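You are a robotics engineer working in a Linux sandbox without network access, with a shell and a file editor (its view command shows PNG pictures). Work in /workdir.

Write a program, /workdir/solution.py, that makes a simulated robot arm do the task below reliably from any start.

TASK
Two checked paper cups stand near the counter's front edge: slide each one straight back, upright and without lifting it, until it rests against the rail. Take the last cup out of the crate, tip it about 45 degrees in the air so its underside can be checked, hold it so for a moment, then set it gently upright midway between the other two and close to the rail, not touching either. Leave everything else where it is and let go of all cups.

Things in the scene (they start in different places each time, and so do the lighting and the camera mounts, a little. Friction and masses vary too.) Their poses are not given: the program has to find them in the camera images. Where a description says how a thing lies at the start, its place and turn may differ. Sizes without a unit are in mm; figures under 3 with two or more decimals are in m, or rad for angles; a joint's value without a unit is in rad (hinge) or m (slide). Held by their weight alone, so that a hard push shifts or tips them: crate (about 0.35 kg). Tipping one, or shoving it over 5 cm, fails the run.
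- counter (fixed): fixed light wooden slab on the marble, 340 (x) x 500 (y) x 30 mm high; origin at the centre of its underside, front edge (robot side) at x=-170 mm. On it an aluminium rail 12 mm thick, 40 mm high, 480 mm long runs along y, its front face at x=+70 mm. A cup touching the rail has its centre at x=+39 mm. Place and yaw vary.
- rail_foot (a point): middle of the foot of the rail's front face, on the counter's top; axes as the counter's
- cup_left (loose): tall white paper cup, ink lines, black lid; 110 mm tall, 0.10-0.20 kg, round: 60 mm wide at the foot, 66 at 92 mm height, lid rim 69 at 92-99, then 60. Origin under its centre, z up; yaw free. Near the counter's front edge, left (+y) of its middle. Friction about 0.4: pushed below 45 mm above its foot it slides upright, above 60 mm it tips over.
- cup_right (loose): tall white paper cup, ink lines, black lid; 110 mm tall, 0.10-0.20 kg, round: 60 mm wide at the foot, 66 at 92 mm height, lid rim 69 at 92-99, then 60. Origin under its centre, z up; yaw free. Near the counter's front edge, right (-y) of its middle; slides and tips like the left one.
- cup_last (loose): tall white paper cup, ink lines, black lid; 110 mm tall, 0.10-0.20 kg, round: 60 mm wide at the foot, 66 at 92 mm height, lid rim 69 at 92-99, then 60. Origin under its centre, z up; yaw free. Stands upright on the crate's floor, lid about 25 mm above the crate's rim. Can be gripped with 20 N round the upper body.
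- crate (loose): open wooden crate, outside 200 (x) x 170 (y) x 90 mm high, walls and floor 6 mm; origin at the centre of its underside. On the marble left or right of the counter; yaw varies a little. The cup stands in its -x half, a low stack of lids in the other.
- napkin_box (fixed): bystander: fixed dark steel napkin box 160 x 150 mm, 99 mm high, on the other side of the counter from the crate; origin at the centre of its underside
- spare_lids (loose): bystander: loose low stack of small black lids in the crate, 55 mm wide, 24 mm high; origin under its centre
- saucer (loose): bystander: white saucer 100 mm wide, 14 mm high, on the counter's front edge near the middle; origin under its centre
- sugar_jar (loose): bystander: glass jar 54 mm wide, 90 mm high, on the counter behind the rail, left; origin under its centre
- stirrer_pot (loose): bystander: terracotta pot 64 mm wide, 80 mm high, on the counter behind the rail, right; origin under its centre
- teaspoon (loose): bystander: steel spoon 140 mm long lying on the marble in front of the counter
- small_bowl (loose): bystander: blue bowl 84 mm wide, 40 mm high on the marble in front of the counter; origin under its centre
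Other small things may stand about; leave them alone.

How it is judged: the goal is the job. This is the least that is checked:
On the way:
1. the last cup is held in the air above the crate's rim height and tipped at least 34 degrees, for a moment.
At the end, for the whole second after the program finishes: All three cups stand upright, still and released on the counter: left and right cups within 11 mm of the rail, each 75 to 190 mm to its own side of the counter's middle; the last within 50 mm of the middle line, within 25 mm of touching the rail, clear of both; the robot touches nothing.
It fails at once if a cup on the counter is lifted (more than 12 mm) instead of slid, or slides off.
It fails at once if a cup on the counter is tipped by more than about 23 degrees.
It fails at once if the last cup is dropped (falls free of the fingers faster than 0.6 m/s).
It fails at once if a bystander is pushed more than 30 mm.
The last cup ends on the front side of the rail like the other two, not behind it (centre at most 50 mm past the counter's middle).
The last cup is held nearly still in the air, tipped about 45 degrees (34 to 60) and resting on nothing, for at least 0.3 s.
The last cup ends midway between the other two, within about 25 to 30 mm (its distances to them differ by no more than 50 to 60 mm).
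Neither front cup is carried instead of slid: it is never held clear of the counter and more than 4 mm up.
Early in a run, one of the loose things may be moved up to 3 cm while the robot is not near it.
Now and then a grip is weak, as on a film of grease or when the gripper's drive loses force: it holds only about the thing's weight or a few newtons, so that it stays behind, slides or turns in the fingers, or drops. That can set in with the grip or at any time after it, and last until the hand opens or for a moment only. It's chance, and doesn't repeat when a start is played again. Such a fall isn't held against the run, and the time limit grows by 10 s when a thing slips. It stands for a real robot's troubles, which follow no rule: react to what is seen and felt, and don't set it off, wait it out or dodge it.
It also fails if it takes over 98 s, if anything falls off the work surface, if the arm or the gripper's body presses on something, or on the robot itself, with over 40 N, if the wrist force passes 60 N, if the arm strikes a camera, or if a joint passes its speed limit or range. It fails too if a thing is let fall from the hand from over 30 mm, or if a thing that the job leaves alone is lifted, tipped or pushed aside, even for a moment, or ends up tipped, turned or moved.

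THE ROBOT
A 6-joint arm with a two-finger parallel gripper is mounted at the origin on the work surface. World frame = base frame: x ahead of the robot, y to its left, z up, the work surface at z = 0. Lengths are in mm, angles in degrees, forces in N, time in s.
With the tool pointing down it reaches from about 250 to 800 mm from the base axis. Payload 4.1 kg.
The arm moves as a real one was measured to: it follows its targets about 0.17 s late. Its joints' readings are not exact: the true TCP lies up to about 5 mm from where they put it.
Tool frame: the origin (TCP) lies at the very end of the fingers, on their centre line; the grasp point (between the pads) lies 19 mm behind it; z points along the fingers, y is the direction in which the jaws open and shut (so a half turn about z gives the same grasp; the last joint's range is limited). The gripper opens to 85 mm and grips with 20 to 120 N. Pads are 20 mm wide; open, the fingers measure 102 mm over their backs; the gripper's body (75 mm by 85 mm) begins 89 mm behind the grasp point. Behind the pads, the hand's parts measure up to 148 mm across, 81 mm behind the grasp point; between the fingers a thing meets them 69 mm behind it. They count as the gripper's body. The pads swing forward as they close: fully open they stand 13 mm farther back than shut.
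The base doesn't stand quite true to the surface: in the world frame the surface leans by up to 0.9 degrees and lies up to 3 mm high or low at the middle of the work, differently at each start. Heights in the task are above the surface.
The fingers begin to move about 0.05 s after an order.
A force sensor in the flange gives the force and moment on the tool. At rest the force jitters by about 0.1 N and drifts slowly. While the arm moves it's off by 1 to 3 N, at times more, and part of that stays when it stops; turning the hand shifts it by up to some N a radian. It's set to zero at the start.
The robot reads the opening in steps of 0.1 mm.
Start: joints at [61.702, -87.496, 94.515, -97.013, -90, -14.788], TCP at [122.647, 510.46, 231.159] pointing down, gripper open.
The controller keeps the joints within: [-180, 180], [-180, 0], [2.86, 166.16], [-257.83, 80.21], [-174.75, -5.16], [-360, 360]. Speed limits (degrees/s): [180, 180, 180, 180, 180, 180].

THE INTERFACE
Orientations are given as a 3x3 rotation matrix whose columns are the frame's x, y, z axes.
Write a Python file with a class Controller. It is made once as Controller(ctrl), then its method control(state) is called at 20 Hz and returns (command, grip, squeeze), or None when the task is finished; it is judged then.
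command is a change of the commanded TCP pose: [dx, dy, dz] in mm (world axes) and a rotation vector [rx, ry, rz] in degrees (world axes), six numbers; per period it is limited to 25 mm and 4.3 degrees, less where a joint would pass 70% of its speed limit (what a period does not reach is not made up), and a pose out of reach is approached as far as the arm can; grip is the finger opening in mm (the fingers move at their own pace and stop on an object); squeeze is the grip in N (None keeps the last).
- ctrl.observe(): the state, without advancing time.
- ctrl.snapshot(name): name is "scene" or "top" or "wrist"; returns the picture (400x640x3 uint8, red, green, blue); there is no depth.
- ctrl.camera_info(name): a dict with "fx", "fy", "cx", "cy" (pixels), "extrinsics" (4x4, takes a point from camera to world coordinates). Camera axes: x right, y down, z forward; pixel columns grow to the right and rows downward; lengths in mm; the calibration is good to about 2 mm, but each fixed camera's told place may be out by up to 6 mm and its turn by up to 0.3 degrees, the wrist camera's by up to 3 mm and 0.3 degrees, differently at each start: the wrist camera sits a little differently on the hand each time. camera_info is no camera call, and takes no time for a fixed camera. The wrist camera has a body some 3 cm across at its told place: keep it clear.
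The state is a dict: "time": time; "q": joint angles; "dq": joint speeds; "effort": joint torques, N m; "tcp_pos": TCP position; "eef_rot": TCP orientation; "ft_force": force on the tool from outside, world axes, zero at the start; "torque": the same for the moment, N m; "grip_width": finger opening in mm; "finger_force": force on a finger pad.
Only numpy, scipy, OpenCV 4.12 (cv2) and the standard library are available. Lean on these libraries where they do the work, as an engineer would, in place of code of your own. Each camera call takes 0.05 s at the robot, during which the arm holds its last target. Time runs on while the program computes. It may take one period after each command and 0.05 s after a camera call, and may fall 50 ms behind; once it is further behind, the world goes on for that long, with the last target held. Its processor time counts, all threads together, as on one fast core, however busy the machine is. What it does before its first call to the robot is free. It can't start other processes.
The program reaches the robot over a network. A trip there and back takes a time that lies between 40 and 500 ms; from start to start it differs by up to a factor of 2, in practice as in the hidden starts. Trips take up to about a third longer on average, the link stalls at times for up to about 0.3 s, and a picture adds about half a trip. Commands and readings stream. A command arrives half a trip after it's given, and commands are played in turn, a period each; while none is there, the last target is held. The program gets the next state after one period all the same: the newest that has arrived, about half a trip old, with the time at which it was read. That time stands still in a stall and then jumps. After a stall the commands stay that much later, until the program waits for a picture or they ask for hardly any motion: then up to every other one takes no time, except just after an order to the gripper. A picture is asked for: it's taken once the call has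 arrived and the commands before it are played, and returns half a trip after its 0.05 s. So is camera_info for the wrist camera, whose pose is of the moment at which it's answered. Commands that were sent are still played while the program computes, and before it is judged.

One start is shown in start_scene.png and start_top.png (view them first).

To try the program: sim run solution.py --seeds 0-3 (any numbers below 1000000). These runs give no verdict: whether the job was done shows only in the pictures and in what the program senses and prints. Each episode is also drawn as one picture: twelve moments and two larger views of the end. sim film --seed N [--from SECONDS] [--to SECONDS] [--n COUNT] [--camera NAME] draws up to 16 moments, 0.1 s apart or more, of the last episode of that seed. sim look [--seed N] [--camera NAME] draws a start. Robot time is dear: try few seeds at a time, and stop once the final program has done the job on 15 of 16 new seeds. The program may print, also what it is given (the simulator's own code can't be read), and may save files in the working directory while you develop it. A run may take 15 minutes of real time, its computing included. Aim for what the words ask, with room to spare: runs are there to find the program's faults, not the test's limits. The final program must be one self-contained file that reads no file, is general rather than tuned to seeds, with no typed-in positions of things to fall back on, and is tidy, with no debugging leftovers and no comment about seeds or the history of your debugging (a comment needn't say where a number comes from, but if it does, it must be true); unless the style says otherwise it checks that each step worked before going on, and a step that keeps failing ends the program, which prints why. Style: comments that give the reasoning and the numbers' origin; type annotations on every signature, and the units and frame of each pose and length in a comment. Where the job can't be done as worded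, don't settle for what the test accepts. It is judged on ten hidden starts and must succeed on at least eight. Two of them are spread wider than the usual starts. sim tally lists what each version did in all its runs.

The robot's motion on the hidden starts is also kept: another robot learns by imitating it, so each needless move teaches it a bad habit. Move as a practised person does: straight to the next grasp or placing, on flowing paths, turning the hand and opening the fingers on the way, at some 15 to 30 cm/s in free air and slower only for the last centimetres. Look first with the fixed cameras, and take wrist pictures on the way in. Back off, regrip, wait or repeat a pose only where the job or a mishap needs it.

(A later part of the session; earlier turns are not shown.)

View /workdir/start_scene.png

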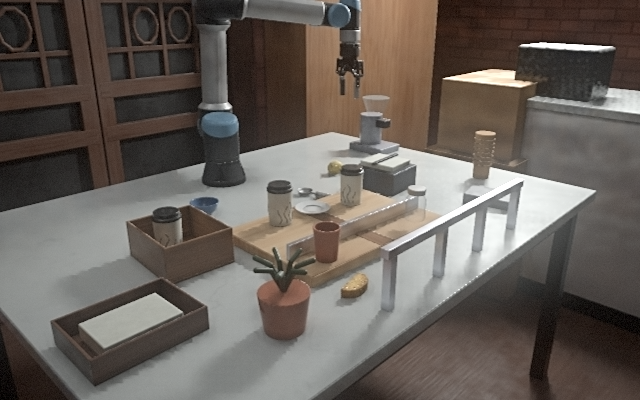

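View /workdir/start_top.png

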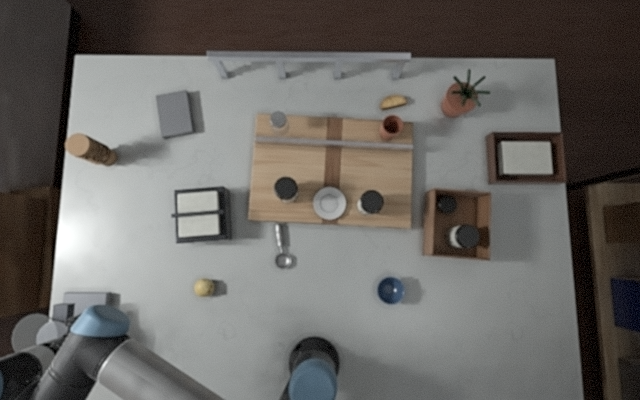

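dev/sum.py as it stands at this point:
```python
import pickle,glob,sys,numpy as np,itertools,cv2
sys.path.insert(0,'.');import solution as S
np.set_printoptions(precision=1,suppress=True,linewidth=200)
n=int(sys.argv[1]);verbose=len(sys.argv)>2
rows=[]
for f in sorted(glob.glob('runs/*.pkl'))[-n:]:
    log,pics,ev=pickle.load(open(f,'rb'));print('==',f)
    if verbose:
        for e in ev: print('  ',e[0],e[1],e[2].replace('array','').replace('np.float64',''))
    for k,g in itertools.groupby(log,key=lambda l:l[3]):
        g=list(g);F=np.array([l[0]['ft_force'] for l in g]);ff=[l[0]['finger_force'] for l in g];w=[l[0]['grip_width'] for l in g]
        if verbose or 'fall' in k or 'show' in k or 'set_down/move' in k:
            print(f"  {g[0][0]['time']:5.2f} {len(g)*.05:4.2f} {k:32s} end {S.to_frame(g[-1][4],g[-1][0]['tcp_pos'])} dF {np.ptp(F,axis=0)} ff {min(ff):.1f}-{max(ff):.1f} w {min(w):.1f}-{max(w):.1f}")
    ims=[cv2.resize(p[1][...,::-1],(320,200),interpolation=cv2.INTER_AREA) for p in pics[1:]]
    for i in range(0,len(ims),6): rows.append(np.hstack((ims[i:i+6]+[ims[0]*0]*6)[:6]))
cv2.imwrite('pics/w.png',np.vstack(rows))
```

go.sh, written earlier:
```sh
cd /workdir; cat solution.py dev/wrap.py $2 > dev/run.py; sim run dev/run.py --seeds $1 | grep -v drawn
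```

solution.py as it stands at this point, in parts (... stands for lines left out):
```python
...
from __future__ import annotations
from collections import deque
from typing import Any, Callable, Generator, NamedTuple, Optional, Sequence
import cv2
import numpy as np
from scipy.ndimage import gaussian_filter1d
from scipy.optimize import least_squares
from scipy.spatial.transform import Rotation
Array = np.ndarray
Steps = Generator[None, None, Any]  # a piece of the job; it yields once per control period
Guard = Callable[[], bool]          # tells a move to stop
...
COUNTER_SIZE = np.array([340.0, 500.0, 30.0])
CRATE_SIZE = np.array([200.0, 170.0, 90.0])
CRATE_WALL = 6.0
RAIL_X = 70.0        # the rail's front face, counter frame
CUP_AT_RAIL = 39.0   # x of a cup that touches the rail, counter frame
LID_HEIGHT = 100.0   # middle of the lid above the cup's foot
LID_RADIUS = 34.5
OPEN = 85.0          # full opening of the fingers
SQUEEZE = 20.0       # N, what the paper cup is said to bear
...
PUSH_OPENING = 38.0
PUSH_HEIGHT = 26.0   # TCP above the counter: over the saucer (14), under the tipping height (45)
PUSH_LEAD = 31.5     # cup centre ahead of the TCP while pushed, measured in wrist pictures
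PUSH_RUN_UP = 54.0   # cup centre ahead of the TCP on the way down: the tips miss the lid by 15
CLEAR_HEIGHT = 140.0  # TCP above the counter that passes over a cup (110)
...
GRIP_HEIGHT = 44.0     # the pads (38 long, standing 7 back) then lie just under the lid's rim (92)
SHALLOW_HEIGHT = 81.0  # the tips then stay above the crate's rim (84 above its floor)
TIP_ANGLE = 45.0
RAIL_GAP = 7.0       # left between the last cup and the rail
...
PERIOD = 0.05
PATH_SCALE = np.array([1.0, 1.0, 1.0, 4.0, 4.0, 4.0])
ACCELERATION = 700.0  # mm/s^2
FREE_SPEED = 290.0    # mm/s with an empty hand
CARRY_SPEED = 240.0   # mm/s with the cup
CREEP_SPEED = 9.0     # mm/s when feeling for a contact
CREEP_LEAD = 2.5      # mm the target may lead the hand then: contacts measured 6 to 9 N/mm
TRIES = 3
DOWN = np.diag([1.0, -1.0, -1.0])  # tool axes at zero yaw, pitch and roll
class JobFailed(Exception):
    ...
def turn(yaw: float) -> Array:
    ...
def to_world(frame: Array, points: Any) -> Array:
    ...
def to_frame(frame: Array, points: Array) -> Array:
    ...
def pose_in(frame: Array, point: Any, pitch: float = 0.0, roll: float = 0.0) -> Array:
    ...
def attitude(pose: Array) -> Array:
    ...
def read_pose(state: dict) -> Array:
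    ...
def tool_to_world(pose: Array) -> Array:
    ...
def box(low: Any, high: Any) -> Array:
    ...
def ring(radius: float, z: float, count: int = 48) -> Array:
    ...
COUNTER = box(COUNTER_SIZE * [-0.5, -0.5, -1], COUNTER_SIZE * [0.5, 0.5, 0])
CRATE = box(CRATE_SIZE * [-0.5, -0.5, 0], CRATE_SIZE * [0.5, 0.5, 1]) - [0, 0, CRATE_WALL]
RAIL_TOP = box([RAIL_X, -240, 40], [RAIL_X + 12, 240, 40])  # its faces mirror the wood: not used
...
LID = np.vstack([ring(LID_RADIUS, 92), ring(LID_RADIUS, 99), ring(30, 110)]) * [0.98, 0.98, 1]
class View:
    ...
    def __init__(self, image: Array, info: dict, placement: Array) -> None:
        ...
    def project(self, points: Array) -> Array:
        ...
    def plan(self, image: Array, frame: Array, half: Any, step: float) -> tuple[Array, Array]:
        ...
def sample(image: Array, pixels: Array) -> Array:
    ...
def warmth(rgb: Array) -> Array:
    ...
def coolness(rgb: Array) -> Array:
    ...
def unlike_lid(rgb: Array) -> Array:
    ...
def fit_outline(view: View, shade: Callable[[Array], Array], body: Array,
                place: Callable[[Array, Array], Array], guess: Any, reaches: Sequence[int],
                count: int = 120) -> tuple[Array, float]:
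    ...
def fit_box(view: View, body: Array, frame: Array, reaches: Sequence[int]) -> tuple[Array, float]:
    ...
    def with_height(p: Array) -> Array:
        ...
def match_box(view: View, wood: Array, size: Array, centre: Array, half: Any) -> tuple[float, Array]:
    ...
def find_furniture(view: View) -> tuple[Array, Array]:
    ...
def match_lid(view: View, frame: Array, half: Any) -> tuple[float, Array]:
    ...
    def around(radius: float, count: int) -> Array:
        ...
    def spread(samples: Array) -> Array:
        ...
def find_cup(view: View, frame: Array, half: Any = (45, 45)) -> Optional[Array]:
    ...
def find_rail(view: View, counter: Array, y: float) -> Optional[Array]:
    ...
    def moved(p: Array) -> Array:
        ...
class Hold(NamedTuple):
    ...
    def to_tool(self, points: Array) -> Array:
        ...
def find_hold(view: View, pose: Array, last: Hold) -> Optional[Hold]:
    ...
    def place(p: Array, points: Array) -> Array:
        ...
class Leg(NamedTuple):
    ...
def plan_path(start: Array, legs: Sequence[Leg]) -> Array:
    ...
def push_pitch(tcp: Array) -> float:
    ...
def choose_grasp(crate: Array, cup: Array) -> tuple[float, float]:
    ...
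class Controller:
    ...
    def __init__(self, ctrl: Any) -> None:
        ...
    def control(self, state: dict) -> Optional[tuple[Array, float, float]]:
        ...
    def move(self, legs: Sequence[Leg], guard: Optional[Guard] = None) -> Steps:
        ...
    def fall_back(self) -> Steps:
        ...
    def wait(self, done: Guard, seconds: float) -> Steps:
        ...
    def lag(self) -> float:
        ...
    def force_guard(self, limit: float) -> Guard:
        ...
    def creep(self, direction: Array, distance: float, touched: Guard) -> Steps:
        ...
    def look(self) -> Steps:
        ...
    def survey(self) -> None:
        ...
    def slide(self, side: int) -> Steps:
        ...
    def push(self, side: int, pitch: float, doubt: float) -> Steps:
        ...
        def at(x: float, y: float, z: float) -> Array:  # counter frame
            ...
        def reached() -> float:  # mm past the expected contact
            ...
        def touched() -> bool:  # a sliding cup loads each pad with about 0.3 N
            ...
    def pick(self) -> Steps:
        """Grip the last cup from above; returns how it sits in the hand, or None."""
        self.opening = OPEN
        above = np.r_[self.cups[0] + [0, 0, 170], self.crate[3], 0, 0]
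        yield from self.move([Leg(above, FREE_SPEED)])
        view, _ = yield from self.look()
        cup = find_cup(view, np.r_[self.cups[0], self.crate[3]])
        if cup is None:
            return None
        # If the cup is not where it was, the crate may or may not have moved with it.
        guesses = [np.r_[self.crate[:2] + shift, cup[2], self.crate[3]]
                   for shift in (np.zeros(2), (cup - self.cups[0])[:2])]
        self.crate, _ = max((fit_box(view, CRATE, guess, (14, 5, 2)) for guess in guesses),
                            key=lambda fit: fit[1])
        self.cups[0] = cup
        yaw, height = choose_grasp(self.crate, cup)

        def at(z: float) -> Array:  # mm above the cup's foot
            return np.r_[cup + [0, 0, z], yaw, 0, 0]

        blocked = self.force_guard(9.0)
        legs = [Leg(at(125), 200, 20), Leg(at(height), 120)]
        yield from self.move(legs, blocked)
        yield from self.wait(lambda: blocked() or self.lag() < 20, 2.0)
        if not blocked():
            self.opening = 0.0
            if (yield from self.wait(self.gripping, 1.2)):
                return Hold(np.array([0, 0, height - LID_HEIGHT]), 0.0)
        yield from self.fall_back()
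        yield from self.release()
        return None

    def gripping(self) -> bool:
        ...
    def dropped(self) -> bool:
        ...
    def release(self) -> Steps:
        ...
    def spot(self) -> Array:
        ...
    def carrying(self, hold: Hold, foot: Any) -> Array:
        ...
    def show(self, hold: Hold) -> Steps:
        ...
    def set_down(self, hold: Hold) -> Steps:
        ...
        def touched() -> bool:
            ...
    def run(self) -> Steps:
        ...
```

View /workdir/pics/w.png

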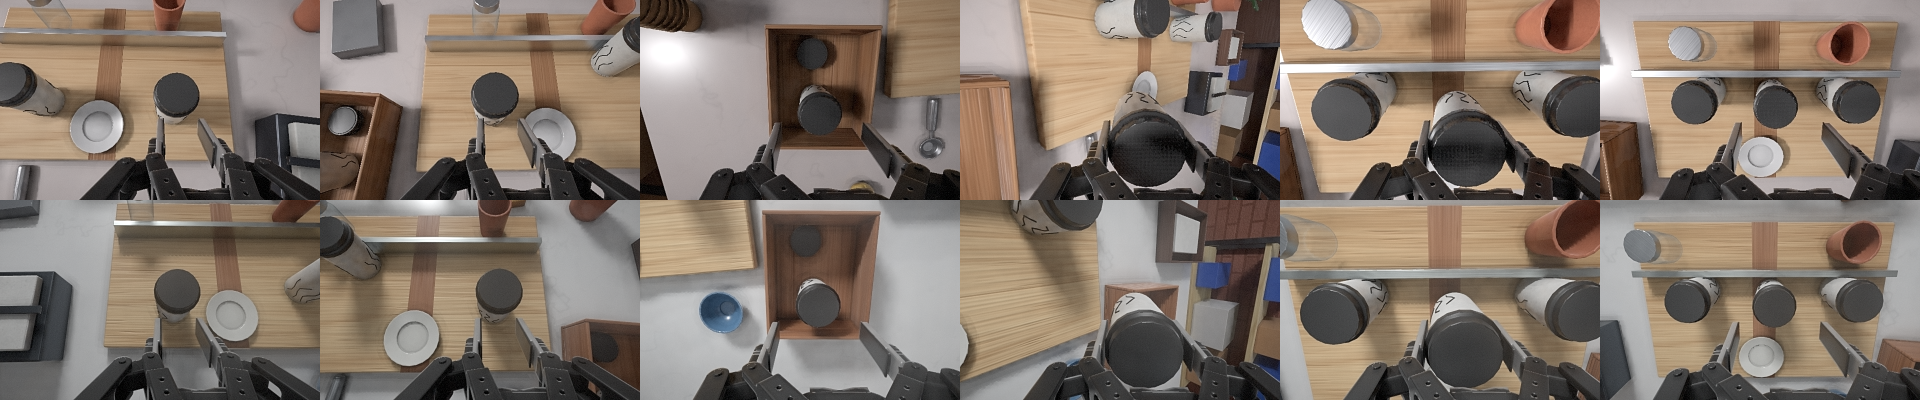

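```bash
cd /workdir; sed -i 's/blocked() or self.lag() < 20/blocked() or self.lag() < 7/' solution.py; sh dev/go.sh 3-8; python3 dev/sum.py 6 v | grep -E "==|fit_outline|show/|set_down/(move|rel)|fall_back|pick/wait" | cut -c1-130
```

View /workdir/pics/w.png

```text
seed 3: ran (26.02 s, 0.14 s of it while the program computed)
  peaks (forces smoothed over 0.04 s; joint_speed as a share of its limit): {'wrist_N': 14.86, 'joint_speed': 0.27}
  printed:
    1 [ 38.7 142.8   2.7]
    0 [31.3 14.8  2.3]
    -1 [  38.4 -114.4   -0.1]
seed 4: ran (25.42 s, 0.23 s of it while the program computed)
  peaks (forces smoothed over 0.04 s; joint_speed as a share of its limit): {'wrist_N': 10.16, 'joint_speed': 0.3}
  printed:
    1 [ 39.8 151.6  -0.9]
    0 [13.1  8.9  0.5]
    -1 [  39.3 -140.3   -1.2]
seed 5: ran (26.34 s, 0.17 s of it while the program computed)
  peaks (forces smoothed over 0.04 s; joint_speed as a share of its limit): {'wrist_N': 11.66, 'joint_speed': 0.31}
  printed:
    1 [ 39.1 141.9   1. ]
    0 [ 4.6  8.6 -0.2]
    -1 [  38.6 -127.    -4.2]
seed 6: ran (27.54 s, 0.19 s of it while the program computed)
  peaks (forces smoothed over 0.04 s; joint_speed as a share of its limit): {'wrist_N': 16.16, 'joint_speed': 0.3}
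  printed:
    1 [ 39.8 116.6  -0.1]
    0 [31.1 -0.8 -0.1]
    -1 [  39.6 -119.2   -2.4]
seed 7: ran (25.83 s, 0.17 s of it while the program computed)
  peaks (forces smoothed over 0.04 s; joint_speed as a share of its limit): {'wrist_N': 13.28, 'joint_speed': 0.28}
  printed:
    1 [ 39.3 117.1   3.2]
    0 [ 32.1 -11.7   2. ]
    -1 [  38.9 -141.7   -1.3]
seed 8: ran (28.05 s, 0.05 s of it while the program computed)
  peaks (forces smoothed over 0.04 s; joint_speed as a share of its limit): {'wrist_N': 15.16, 'joint_speed': 0.28}
  printed:
    1 [ 39.7 144.5  -0.4]
    0 [32.2 11.3  1. ]
    -1 [  40.2 -118.3    0.2]
6 run
== runs/r1799217999.76.pkl
   0.05 fit_outline (([640.2, -50.2,  -1.4]), 0.72)
   0.05 fit_outline (([467.2, 318.9,  -5.1]), 0.79)
   3.86 fit_outline (([ 560.2, -169.7,   23.3]), 0.97)
   3.86 fit_outline (([ 2.1, -1.4]), 0.93)
   9.03 fit_outline (([594.5,  96. ,  26.5]), 1.0)
   9.03 fit_outline (([-7.9,  0.3]), 0.97)
   14.02 fit_outline (([424.1, 330.5,   7.7]), 0.88)
   14.02 fit_outline (([464.5, 316.9,  -5.6]), 0.47)
   14.02 fit_outline (([464.5, 316.9,  -5.6]), 0.47)
   18.32 fit_outline (([  3.8,  -1.5, -60.6, -11.6]), 0.5)
   18.32 fit_outline (([  2.1,  -1.9, -52. , -15.9]), 0.39)
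   18.32 fit_outline (([  7.3,  -2. , -33. ,  37.2]), 0.29)
   18.32 fit_outline (([ 12.4,  -0.9, -62.4,   9.3]), 0.28)
   18.32 fit_outline (([ -4.2,  -2.2, -57.2, -24.4]), 0.4)
   18.32 fit_outline (([  9.6,  -1.3, -41.2,  14.8]), 0.26)
   18.32 fit_outline (([ -0.9,  -2.2, -52. , -22.8]), 0.42)
   20.87 fit_outline (([  1.2,   1. , -54.3,  -6.2]), 0.49)
   20.87 fit_outline (([ -0.3,   1.8, -47.1, -11.7]), 0.54)
   20.87 fit_outline (([3.4, 0.7]), 0.89)
   24.76 fit_outline (([-0.2,  0. ]), 0.89)
   24.76 fit_outline (([684.8,  90.9,  26. ]), 0.96)
   24.76 fit_outline (([646.3, -41.2,  24.7]), 1.0)
   24.76 fit_outline (([ 676.2, -177.9,   20.8]), 1.0)
   6.83 0.05 slide/push/creep/fall_back       end [   4.4 -125.1   26. ] dF [0. 0. 0.] ff 1.2-1.2 w 38.0-38.0
  11.72 0.05 slide/push/creep/fall_back       end [  5.1 142.7  26. ] dF [0. 0. 0.] ff 1.5-1.5 w 38.0-38.0
  15.37 0.45 pick/wait                        end [-230.1  369.7   27.1] dF [1.2 4.5 3.3] ff 0.0-1.4 w 70.4-85.0
  15.82 2.30 show/move                        end [-111.3  210.5  154.7] dF [ 3.8  6.7 14.8] ff 20.4-23.0 w 67.4-67.5
  18.12 0.20 show/look/look/wait              end [-98.6 193.8 153.9] dF [1.1 1.  1.1] ff 23.0-23.0 w 67.4-67.4
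  18.32 0.30 show/wait                        end [-95.1 189.3 153.9] dF [0.4 0.2 0.5] ff 23.0-23.0 w 67.4-67.4
  18.87 1.85 set_down/move                    end [ -5.1   9.6 100.2] dF [2.2 7.7 5.3] ff 23.0-23.0 w 67.4-67.4
  20.87 0.95 set_down/move                    end [22.8 11.1 71.2] dF [2.5 1.3 1.2] ff 23.0-23.0 w 67.4-67.4
  23.26 0.05 set_down/creep/fall_back         end [22.7 11.2 50.9] dF [0. 0. 0.] ff 23.4-23.4 w 67.4-67.4
  23.30 0.20 set_down/release/wait            end [23.1 11.1 50.7] dF [ 1.5  0.3 10.3] ff 9.2-24.0 w 67.4-67.9
== runs/r1799218000.98.pkl
   0.06 fit_outline (([583.2,  32.4,   2.5]), 0.82)
   0.06 fit_outline (([401.8, 427.8,  -0.5]), 0.96)
   3.62 fit_outline (([532.1, -86.5,  30.1]), 1.0)
   3.62 fit_outline (([-3.8, -0.6]), 0.93)
   9.21 fit_outline (([502.3, 147.4,  30.6]), 1.0)
   9.21 fit_outline (([-3.9,  0.2]), 0.96)
   15.39 fit_outline (([374.2, 422.4,   9.9]), 0.76)
   15.39 fit_outline (([400.5, 423.9,  -1.1]), 0.51)
   15.39 fit_outline (([400.6, 423.9,  -1.1]), 0.51)
   19.87 fit_outline (([  1. ,   0.8, -56.4,   0.9]), 0.62)
   22.48 fit_outline (([  4.5,   0.9, -62.9, -10.9]), 0.46)
   22.48 fit_outline (([ -0.6,   1.7, -45.3, -15.7]), 0.39)
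   22.48 fit_outline (([  2. ,   0.8, -23.7,  18.5]), 0.29)
   22.48 fit_outline (([ 12.1,   0.8, -62.1,  26.6]), 0.41)
   22.48 fit_outline (([ -9. ,   2.4, -50.7, -17.7]), 0.44)
   22.48 fit_outline (([ 12.6,   0. , -40.4,  17.6]), 0.25)
   22.48 fit_outline (([ -4.2,  -1. , -42.8,   0.1]), 0.31)
   22.48 fit_outline (([4.1, 0.2]), 0.86)
   25.88 fit_outline (([0.2, 0. ]), 0.89)
   25.88 fit_outline (([616.5, 150.6,  30.2]), 0.95)
   25.88 fit_outline (([612.4,  33. ,  30.2]), 0.99)
   25.88 fit_outline (([625.6, -85. ,  27.9]), 1.0)
   7.11 0.05 slide/push/creep/fall_back       end [   9.4 -117.7   25.8] dF [0. 0. 0.] ff 1.2-1.2 w 38.0-38.0
  12.99 0.05 slide/push/creep/fall_back       end [ 10.4 117.4  25.7] dF [0. 0. 0.] ff 1.5-1.5 w 38.0-38.0
  16.72 0.55 pick/wait                        end [-188.7  396.9   23.8] dF [1.6 4.7 7. ] ff 0.0-5.0 w 67.9-85.0
  17.27 2.25 show/move                        end [-119.   248.5  150.7] dF [2.2 2.5 8.9] ff 21.8-22.8 w 67.2-67.3
  19.52 0.35 show/look/look/wait              end [-98.  204.4 148.6] dF [1.5 1.4 1.8] ff 22.8-22.9 w 67.2-67.2
  19.87 0.30 show/wait                        end [-95.1 198.4 148.5] dF [1.5 0.6 1.1] ff 22.9-22.9 w 67.2-67.2
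  20.43 1.85 set_down/move                    end [-12.7   2.1 102.4] dF [2.6 2.9 2.4] ff 22.8-22.9 w 67.2-67.2
  22.48 0.75 set_down/move                    end [29.8  0.8 63.4] dF [1.6 1.1 1.2] ff 22.8-22.8 w 67.2-67.2
  24.43 0.05 set_down/creep/fall_back         end [31.   0.7 44.6] dF [0. 0. 0.] ff 23.3-23.3 w 67.2-67.2
  24.48 0.25 set_down/release/wait            end [31.4  0.7 44.3] dF [ 3.8  1.  16.8] ff 0.0-24.3 w 67.2-69.6
== runs/r1799218002.36.pkl
   0.05 fit_outline (([625.4,  75.9,  -0.8]), 0.93)
   0.05 fit_outline (([477.6, 481.5,  -2.1]), 0.73)
   3.52 fit_outline (([555.4, -34.2,  25.5]), 1.0)
   3.52 fit_outline (([-2.4, -0.6]), 0.92)
   8.83 fit_outline (([547.1, 220. ,  26.6]), 0.99)
   8.83 fit_outline (([-3.7,  0.1]), 0.96)
   14.47 fit_outline (([439.8, 480.3,   2. ]), 0.78)
   14.47 fit_outline (([474.3, 483.9,  -2. ]), 0.62)
   14.47 fit_outline (([474.3, 484. ,  -2. ]), 0.61)
   18.82 fit_outline (([  0.2,   0.2, -57.2,  -9. ]), 0.47)
   18.82 fit_outline (([  1.6,  -0.9, -51.8, -23.1]), 0.42)
   18.82 fit_outline (([  3.5,  -2.8, -29.9,   6.3]), 0.44)
   18.82 fit_outline (([ 11.1,   0.2, -62.5,  14.2]), 0.28)
   18.82 fit_outline (([ -9.3,   0.8, -51.6, -17.6]), 0.4)
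   18.82 fit_outline (([ 12. ,  -1.2, -39.8,  31.1]), 0.33)
   18.82 fit_outline (([ -3.3,  -2.3, -46.2, -24.7]), 0.41)
   21.45 fit_outline (([  1.1,   0.2, -56.8,  -1. ]), 0.68)
   21.45 fit_outline (([0.8, 0.3]), 0.86)
   24.46 fit_outline (([-0.2, -0. ]), 0.85)
   24.46 fit_outline (([662.5, 218.2,  28.8]), 0.94)
   24.46 fit_outline (([653.2,  90.3,  28.4]), 0.99)
   24.46 fit_outline (([658.1, -38.9,  26. ]), 0.96)
   6.63 0.05 slide/push/creep/fall_back       end [   6.6 -112.4   26. ] dF [0. 0. 0.] ff 1.7-1.7 w 38.0-38.0
  12.12 0.05 slide/push/creep/fall_back       end [  7. 142.  26.] dF [0. 0. 0.] ff 1.6-1.6 w 38.0-38.0
  15.82 0.50 pick/wait                        end [-189.6  399.9   20.2] dF [1.4 1.  1.6] ff 0.0-0.0 w 72.8-85.0
  16.32 2.30 show/move                        end [-107.9  232.9  153.6] dF [ 2.8  3.2 10.1] ff 21.6-23.1 w 67.5-67.7
  18.62 0.20 show/look/look/wait              end [-98.  213.2 152.7] dF [0.8 0.7 1.2] ff 23.1-23.1 w 67.5-67.5
  18.82 0.30 show/wait                        end [-95.1 207.4 152.7] dF [0.6 0.4 0.5] ff 23.1-23.1 w 67.5-67.5
  19.40 1.85 set_down/move                    end [ -8.7  15.9 101.6] dF [3.2 3.2 2.4] ff 23.1-23.1 w 67.5-67.5
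  21.45 0.75 set_down/move                    end [30.2 15.2 61.7] dF [1.3 1.5 1.5] ff 23.1-23.1 w 67.5-67.5
  23.06 0.05 set_down/creep/fall_back         end [31.  15.2 46. ] dF [0. 0. 0.] ff 23.5-23.5 w 67.5-67.5
  23.11 0.20 set_down/release/wait            end [31.5 15.1 45.9] dF [2.1 0.3 7.7] ff 23.7-24.2 w 67.5-67.5
== runs/r1799218004.16.pkl
   0.04 fit_outline (([640.5,  77. ,  -3.1]), 0.68)
   0.04 fit_outline (([ 501.3, -305.4,   -3.4]), 0.8)
   2.93 fit_outline (([588. , 230.5,  26.1]), 1.0)
   2.93 fit_outline (([-1.3,  0.3]), 0.97)
   8.35 fit_outline (([582.7, -59.7,  26.9]), 0.99)
   8.35 fit_outline (([ 1.1, -0.2]), 0.93)
   13.31 fit_outline (([ 490.1, -299.1,    4.2]), 0.78)
   13.31 fit_outline (([ 503.3, -303.8,   -3.9]), 0.53)
   13.31 fit_outline (([ 503.3, -303.9,   -3.9]), 0.53)
   17.38 fit_outline (([  1.2,   0.2, -55.4,  -6.7]), 0.49)
   17.38 fit_outline (([ -1.4,   1. , -46. ,  -9.4]), 0.61)
   19.83 fit_outline (([  2.2,   0.6, -56.7,  -9.3]), 0.5)
   19.83 fit_outline (([ -1.4,   3.1, -32. , -28.4]), 0.5)
   19.83 fit_outline (([  7.9,  -1.9, -29. ,  24.2]), 0.29)
   19.83 fit_outline (([ 11.8,  -0.1, -53.4,  26.1]), 0.29)
   19.83 fit_outline (([-14.4,   5.7, -40.4, -13.8]), 0.5)
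   19.83 fit_outline (([  9.5,   3.7, -27.8,  11.9]), 0.33)
   19.83 fit_outline (([ -5. ,  -2.6, -37.1, -40.9]), 0.4)
   19.83 fit_outline (([-0.2,  0.1]), 0.83)
   23.88 fit_outline (([-0.3,  0.1]), 0.81)
   23.88 fit_outline (([688.1, 226.1,  25.7]), 0.95)
   23.88 fit_outline (([654.4,  84.9,  27. ]), 0.97)
   23.88 fit_outline (([673.2, -65.5,  25.3]), 0.99)
   6.15 0.05 slide/push/creep/fall_back       end [  7.3 151.1  25.8] dF [0. 0. 0.] ff 1.4-1.4 w 38.0-38.0
  11.16 0.05 slide/push/creep/fall_back       end [   6.5 -139.4   25.9] dF [0. 0. 0.] ff 1.1-1.1 w 38.0-38.0
  14.62 0.40 pick/wait                        end [-131.4 -383.2   22.2] dF [0.7 1.4 1.8] ff 0.0-0.0 w 75.4-85.0
  15.03 2.20 show/move                        end [ -99.7 -212.2  152.8] dF [ 4.7  5.6 25. ] ff 18.1-22.8 w 67.8-68.1
  17.23 0.15 show/look/look/wait              end [ -96.6 -196.2  152.2] dF [0.7 1.5 0.6] ff 22.8-22.8 w 67.8-67.8
  17.38 0.30 show/wait                        end [ -95.1 -188.7  152.3] dF [0.3 1.  0.5] ff 22.8-22.8 w 67.8-67.8
  17.83 1.85 set_down/move                    end [ -9.9   5.9 110.2] dF [1.9 2.9 6.2] ff 22.8-22.8 w 67.8-67.8
  19.83 0.75 set_down/move                    end [25.3  6.8 70.9] dF [1.1 1.  1. ] ff 22.8-22.8 w 67.8-67.8
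  22.48 0.05 set_down/creep/fall_back         end [25.8  6.8 47.6] dF [0. 0. 0.] ff 23.1-23.1 w 67.8-67.8
  22.52 0.15 set_down/release/wait            end [26.1  6.8 47.4] dF [0.2 0.1 1.8] ff 23.3-23.4 w 67.8-67.8
== runs/r1799218035.20.pkl
   0.04 fit_outline (([629.8,  15.4,  -2.3]), 0.88)
   0.04 fit_outline (([ 494.9, -377.5,    3.2]), 0.66)
   3.06 fit_outline (([529.1, 138.1,  30.3]), 1.0)
   3.06 fit_outline (([-4.4, -0.8]), 0.97)
   8.8 fit_outline (([ 557.5, -120.9,   27.3]), 1.0)
   8.8 fit_outline (([ 5.3, -0.2]), 0.93)
   14.57 fit_outline (([ 471.9, -384.3,    4.9]), 0.79)
   14.57 fit_outline (([ 491.6, -374.9,    2.4]), 0.51)
   14.57 fit_outline (([ 491.6, -374.9,    2.4]), 0.51)
   18.86 fit_outline (([ -0. ,  -0.8, -50.9,  -0.2]), 0.81)
   21.38 fit_outline (([  0.2,  -0.8, -51.4,  -1.4]), 0.88)
   21.38 fit_outline (([-1.9,  0.9]), 0.87)
   24.25 fit_outline (([-0.8, -0. ]), 0.87)
   24.25 fit_outline (([671. , 130.9,  32. ]), 0.97)
   24.25 fit_outline (([658.3,   2.5,  30.8]), 0.94)
   24.25 fit_outline (([ 659.5, -127.6,   27.6]), 1.0)
   6.64 0.05 slide/push/creep/fall_back       end [  8.9 116.2  26. ] dF [0. 0. 0.] ff 1.1-1.1 w 38.0-38.0
  12.22 0.05 slide/push/creep/fall_back       end [   7.6 -141.3   26. ] dF [0. 0. 0.] ff 1.4-1.4 w 38.0-38.0
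  15.91 0.50 pick/wait                        end [-134.5 -409.2   20.4] dF [1.7 1.5 1.1] ff 0.0-0.0 w 75.4-85.0
  16.41 2.25 show/move                        end [-101.1 -240.8  150.7] dF [ 3.7  7.4 21.2] ff 13.6-22.9 w 67.4-68.0
  18.66 0.20 show/look/look/wait              end [ -96.6 -218.1  149.8] dF [1.6 0.5 1.5] ff 22.9-22.9 w 67.4-67.4
  18.86 0.30 show/wait                        end [ -95.1 -210.8  150. ] dF [0.6 1.3 1.3] ff 22.9-22.9 w 67.4-67.4
  19.37 1.85 set_down/move                    end [ -6.1 -14.5 105.7] dF [2.6 4.3 2.5] ff 22.9-22.9 w 67.4-67.4
  21.38 0.75 set_down/move                    end [ 31.4 -12.9  65.2] dF [1.1 1.2 1.7] ff 22.9-22.9 w 67.4-67.4
  22.96 0.05 set_down/creep/fall_back         end [ 31.9 -12.9  50.8] dF [0. 0. 0.] ff 23.3-23.3 w 67.4-67.4
  23.00 0.20 set_down/release/wait            end [ 32.2 -12.8  50.6] dF [ 2.2  1.1 13.8] ff 0.7-23.9 w 67.4-68.8
== runs/r1799218039.57.pkl
   0.07 fit_outline (([601.4,  67.5,  -2.8]), 0.87)
   0.07 fit_outline (([459.2, 462.8,  -2.4]), 0.86)
   3.85 fit_outline (([538.4, -47.3,  26. ]), 1.0)
   3.85 fit_outline (([-3.1, -0.4]), 0.93)
   9.51 fit_outline (([501.3, 215.8,  26.2]), 0.97)
   9.51 fit_outline (([-4. ,  0.2]), 0.96)
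   15.93 fit_outline (([411. , 459.3,   3.7]), 0.72)
   15.93 fit_outline (([455.6, 466.8,  -2.9]), 0.52)
   15.93 fit_outline (([455.6, 466.8,  -2.9]), 0.52)
   20.52 fit_outline (([  0.6,  -1. , -55.4,   1.3]), 0.68)
   23.11 fit_outline (([  0.7,  -1. , -55.6,   0.7]), 0.78)
   23.11 fit_outline (([ 3. , -0.2]), 0.86)
   26.46 fit_outline (([-0., -0.]), 0.82)
   26.46 fit_outline (([646.6, 210.2,  25.7]), 0.95)
   26.46 fit_outline (([631.6,  77.6,  27.1]), 0.99)
   26.46 fit_outline (([632.3, -52.2,  26.3]), 0.99)
   7.31 0.05 slide/push/creep/fall_back       end [   9.1 -118.7   25.9] dF [0. 0. 0.] ff 1.1-1.1 w 38.0-38.0
  13.57 0.05 slide/push/creep/fall_back       end [ 10.5 142.6  25.8] dF [0. 0. 0.] ff 1.5-1.5 w 38.0-38.0
  17.32 0.55 pick/wait                        end [-205.2  381.    21.8] dF [2.3 4.  4.4] ff 0.0-3.6 w 67.9-85.0
  17.87 2.30 show/move                        end [-121.4  240.1  154.8] dF [3.2 3.8 7.9] ff 22.2-22.8 w 67.2-67.2
  20.17 0.35 show/look/look/wait              end [-97.9 201.2 152.7] dF [1.6 1.5 2.1] ff 22.8-22.8 w 67.2-67.2
  20.52 0.30 show/wait                        end [-95.  196.5 152.8] dF [0.4 0.7 0.7] ff 22.8-22.8 w 67.2-67.2
  21.06 1.85 set_down/move                    end [-11.3  12.2 103.1] dF [3. 5. 4.] ff 22.8-22.8 w 67.2-67.2
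  23.11 0.75 set_down/move                    end [30.3 10.9 64. ] dF [1.7 1.1 1.7] ff 22.8-22.8 w 67.2-67.2
  25.00 0.05 set_down/creep/fall_back         end [31.3 10.9 45.4] dF [0. 0. 0.] ff 23.1-23.1 w 67.2-67.2
  25.06 0.25 set_down/release/wait            end [31.7 10.8 45.1] dF [ 4.4  1.2 15.3] ff 0.0-24.2 w 67.2-69.6
```

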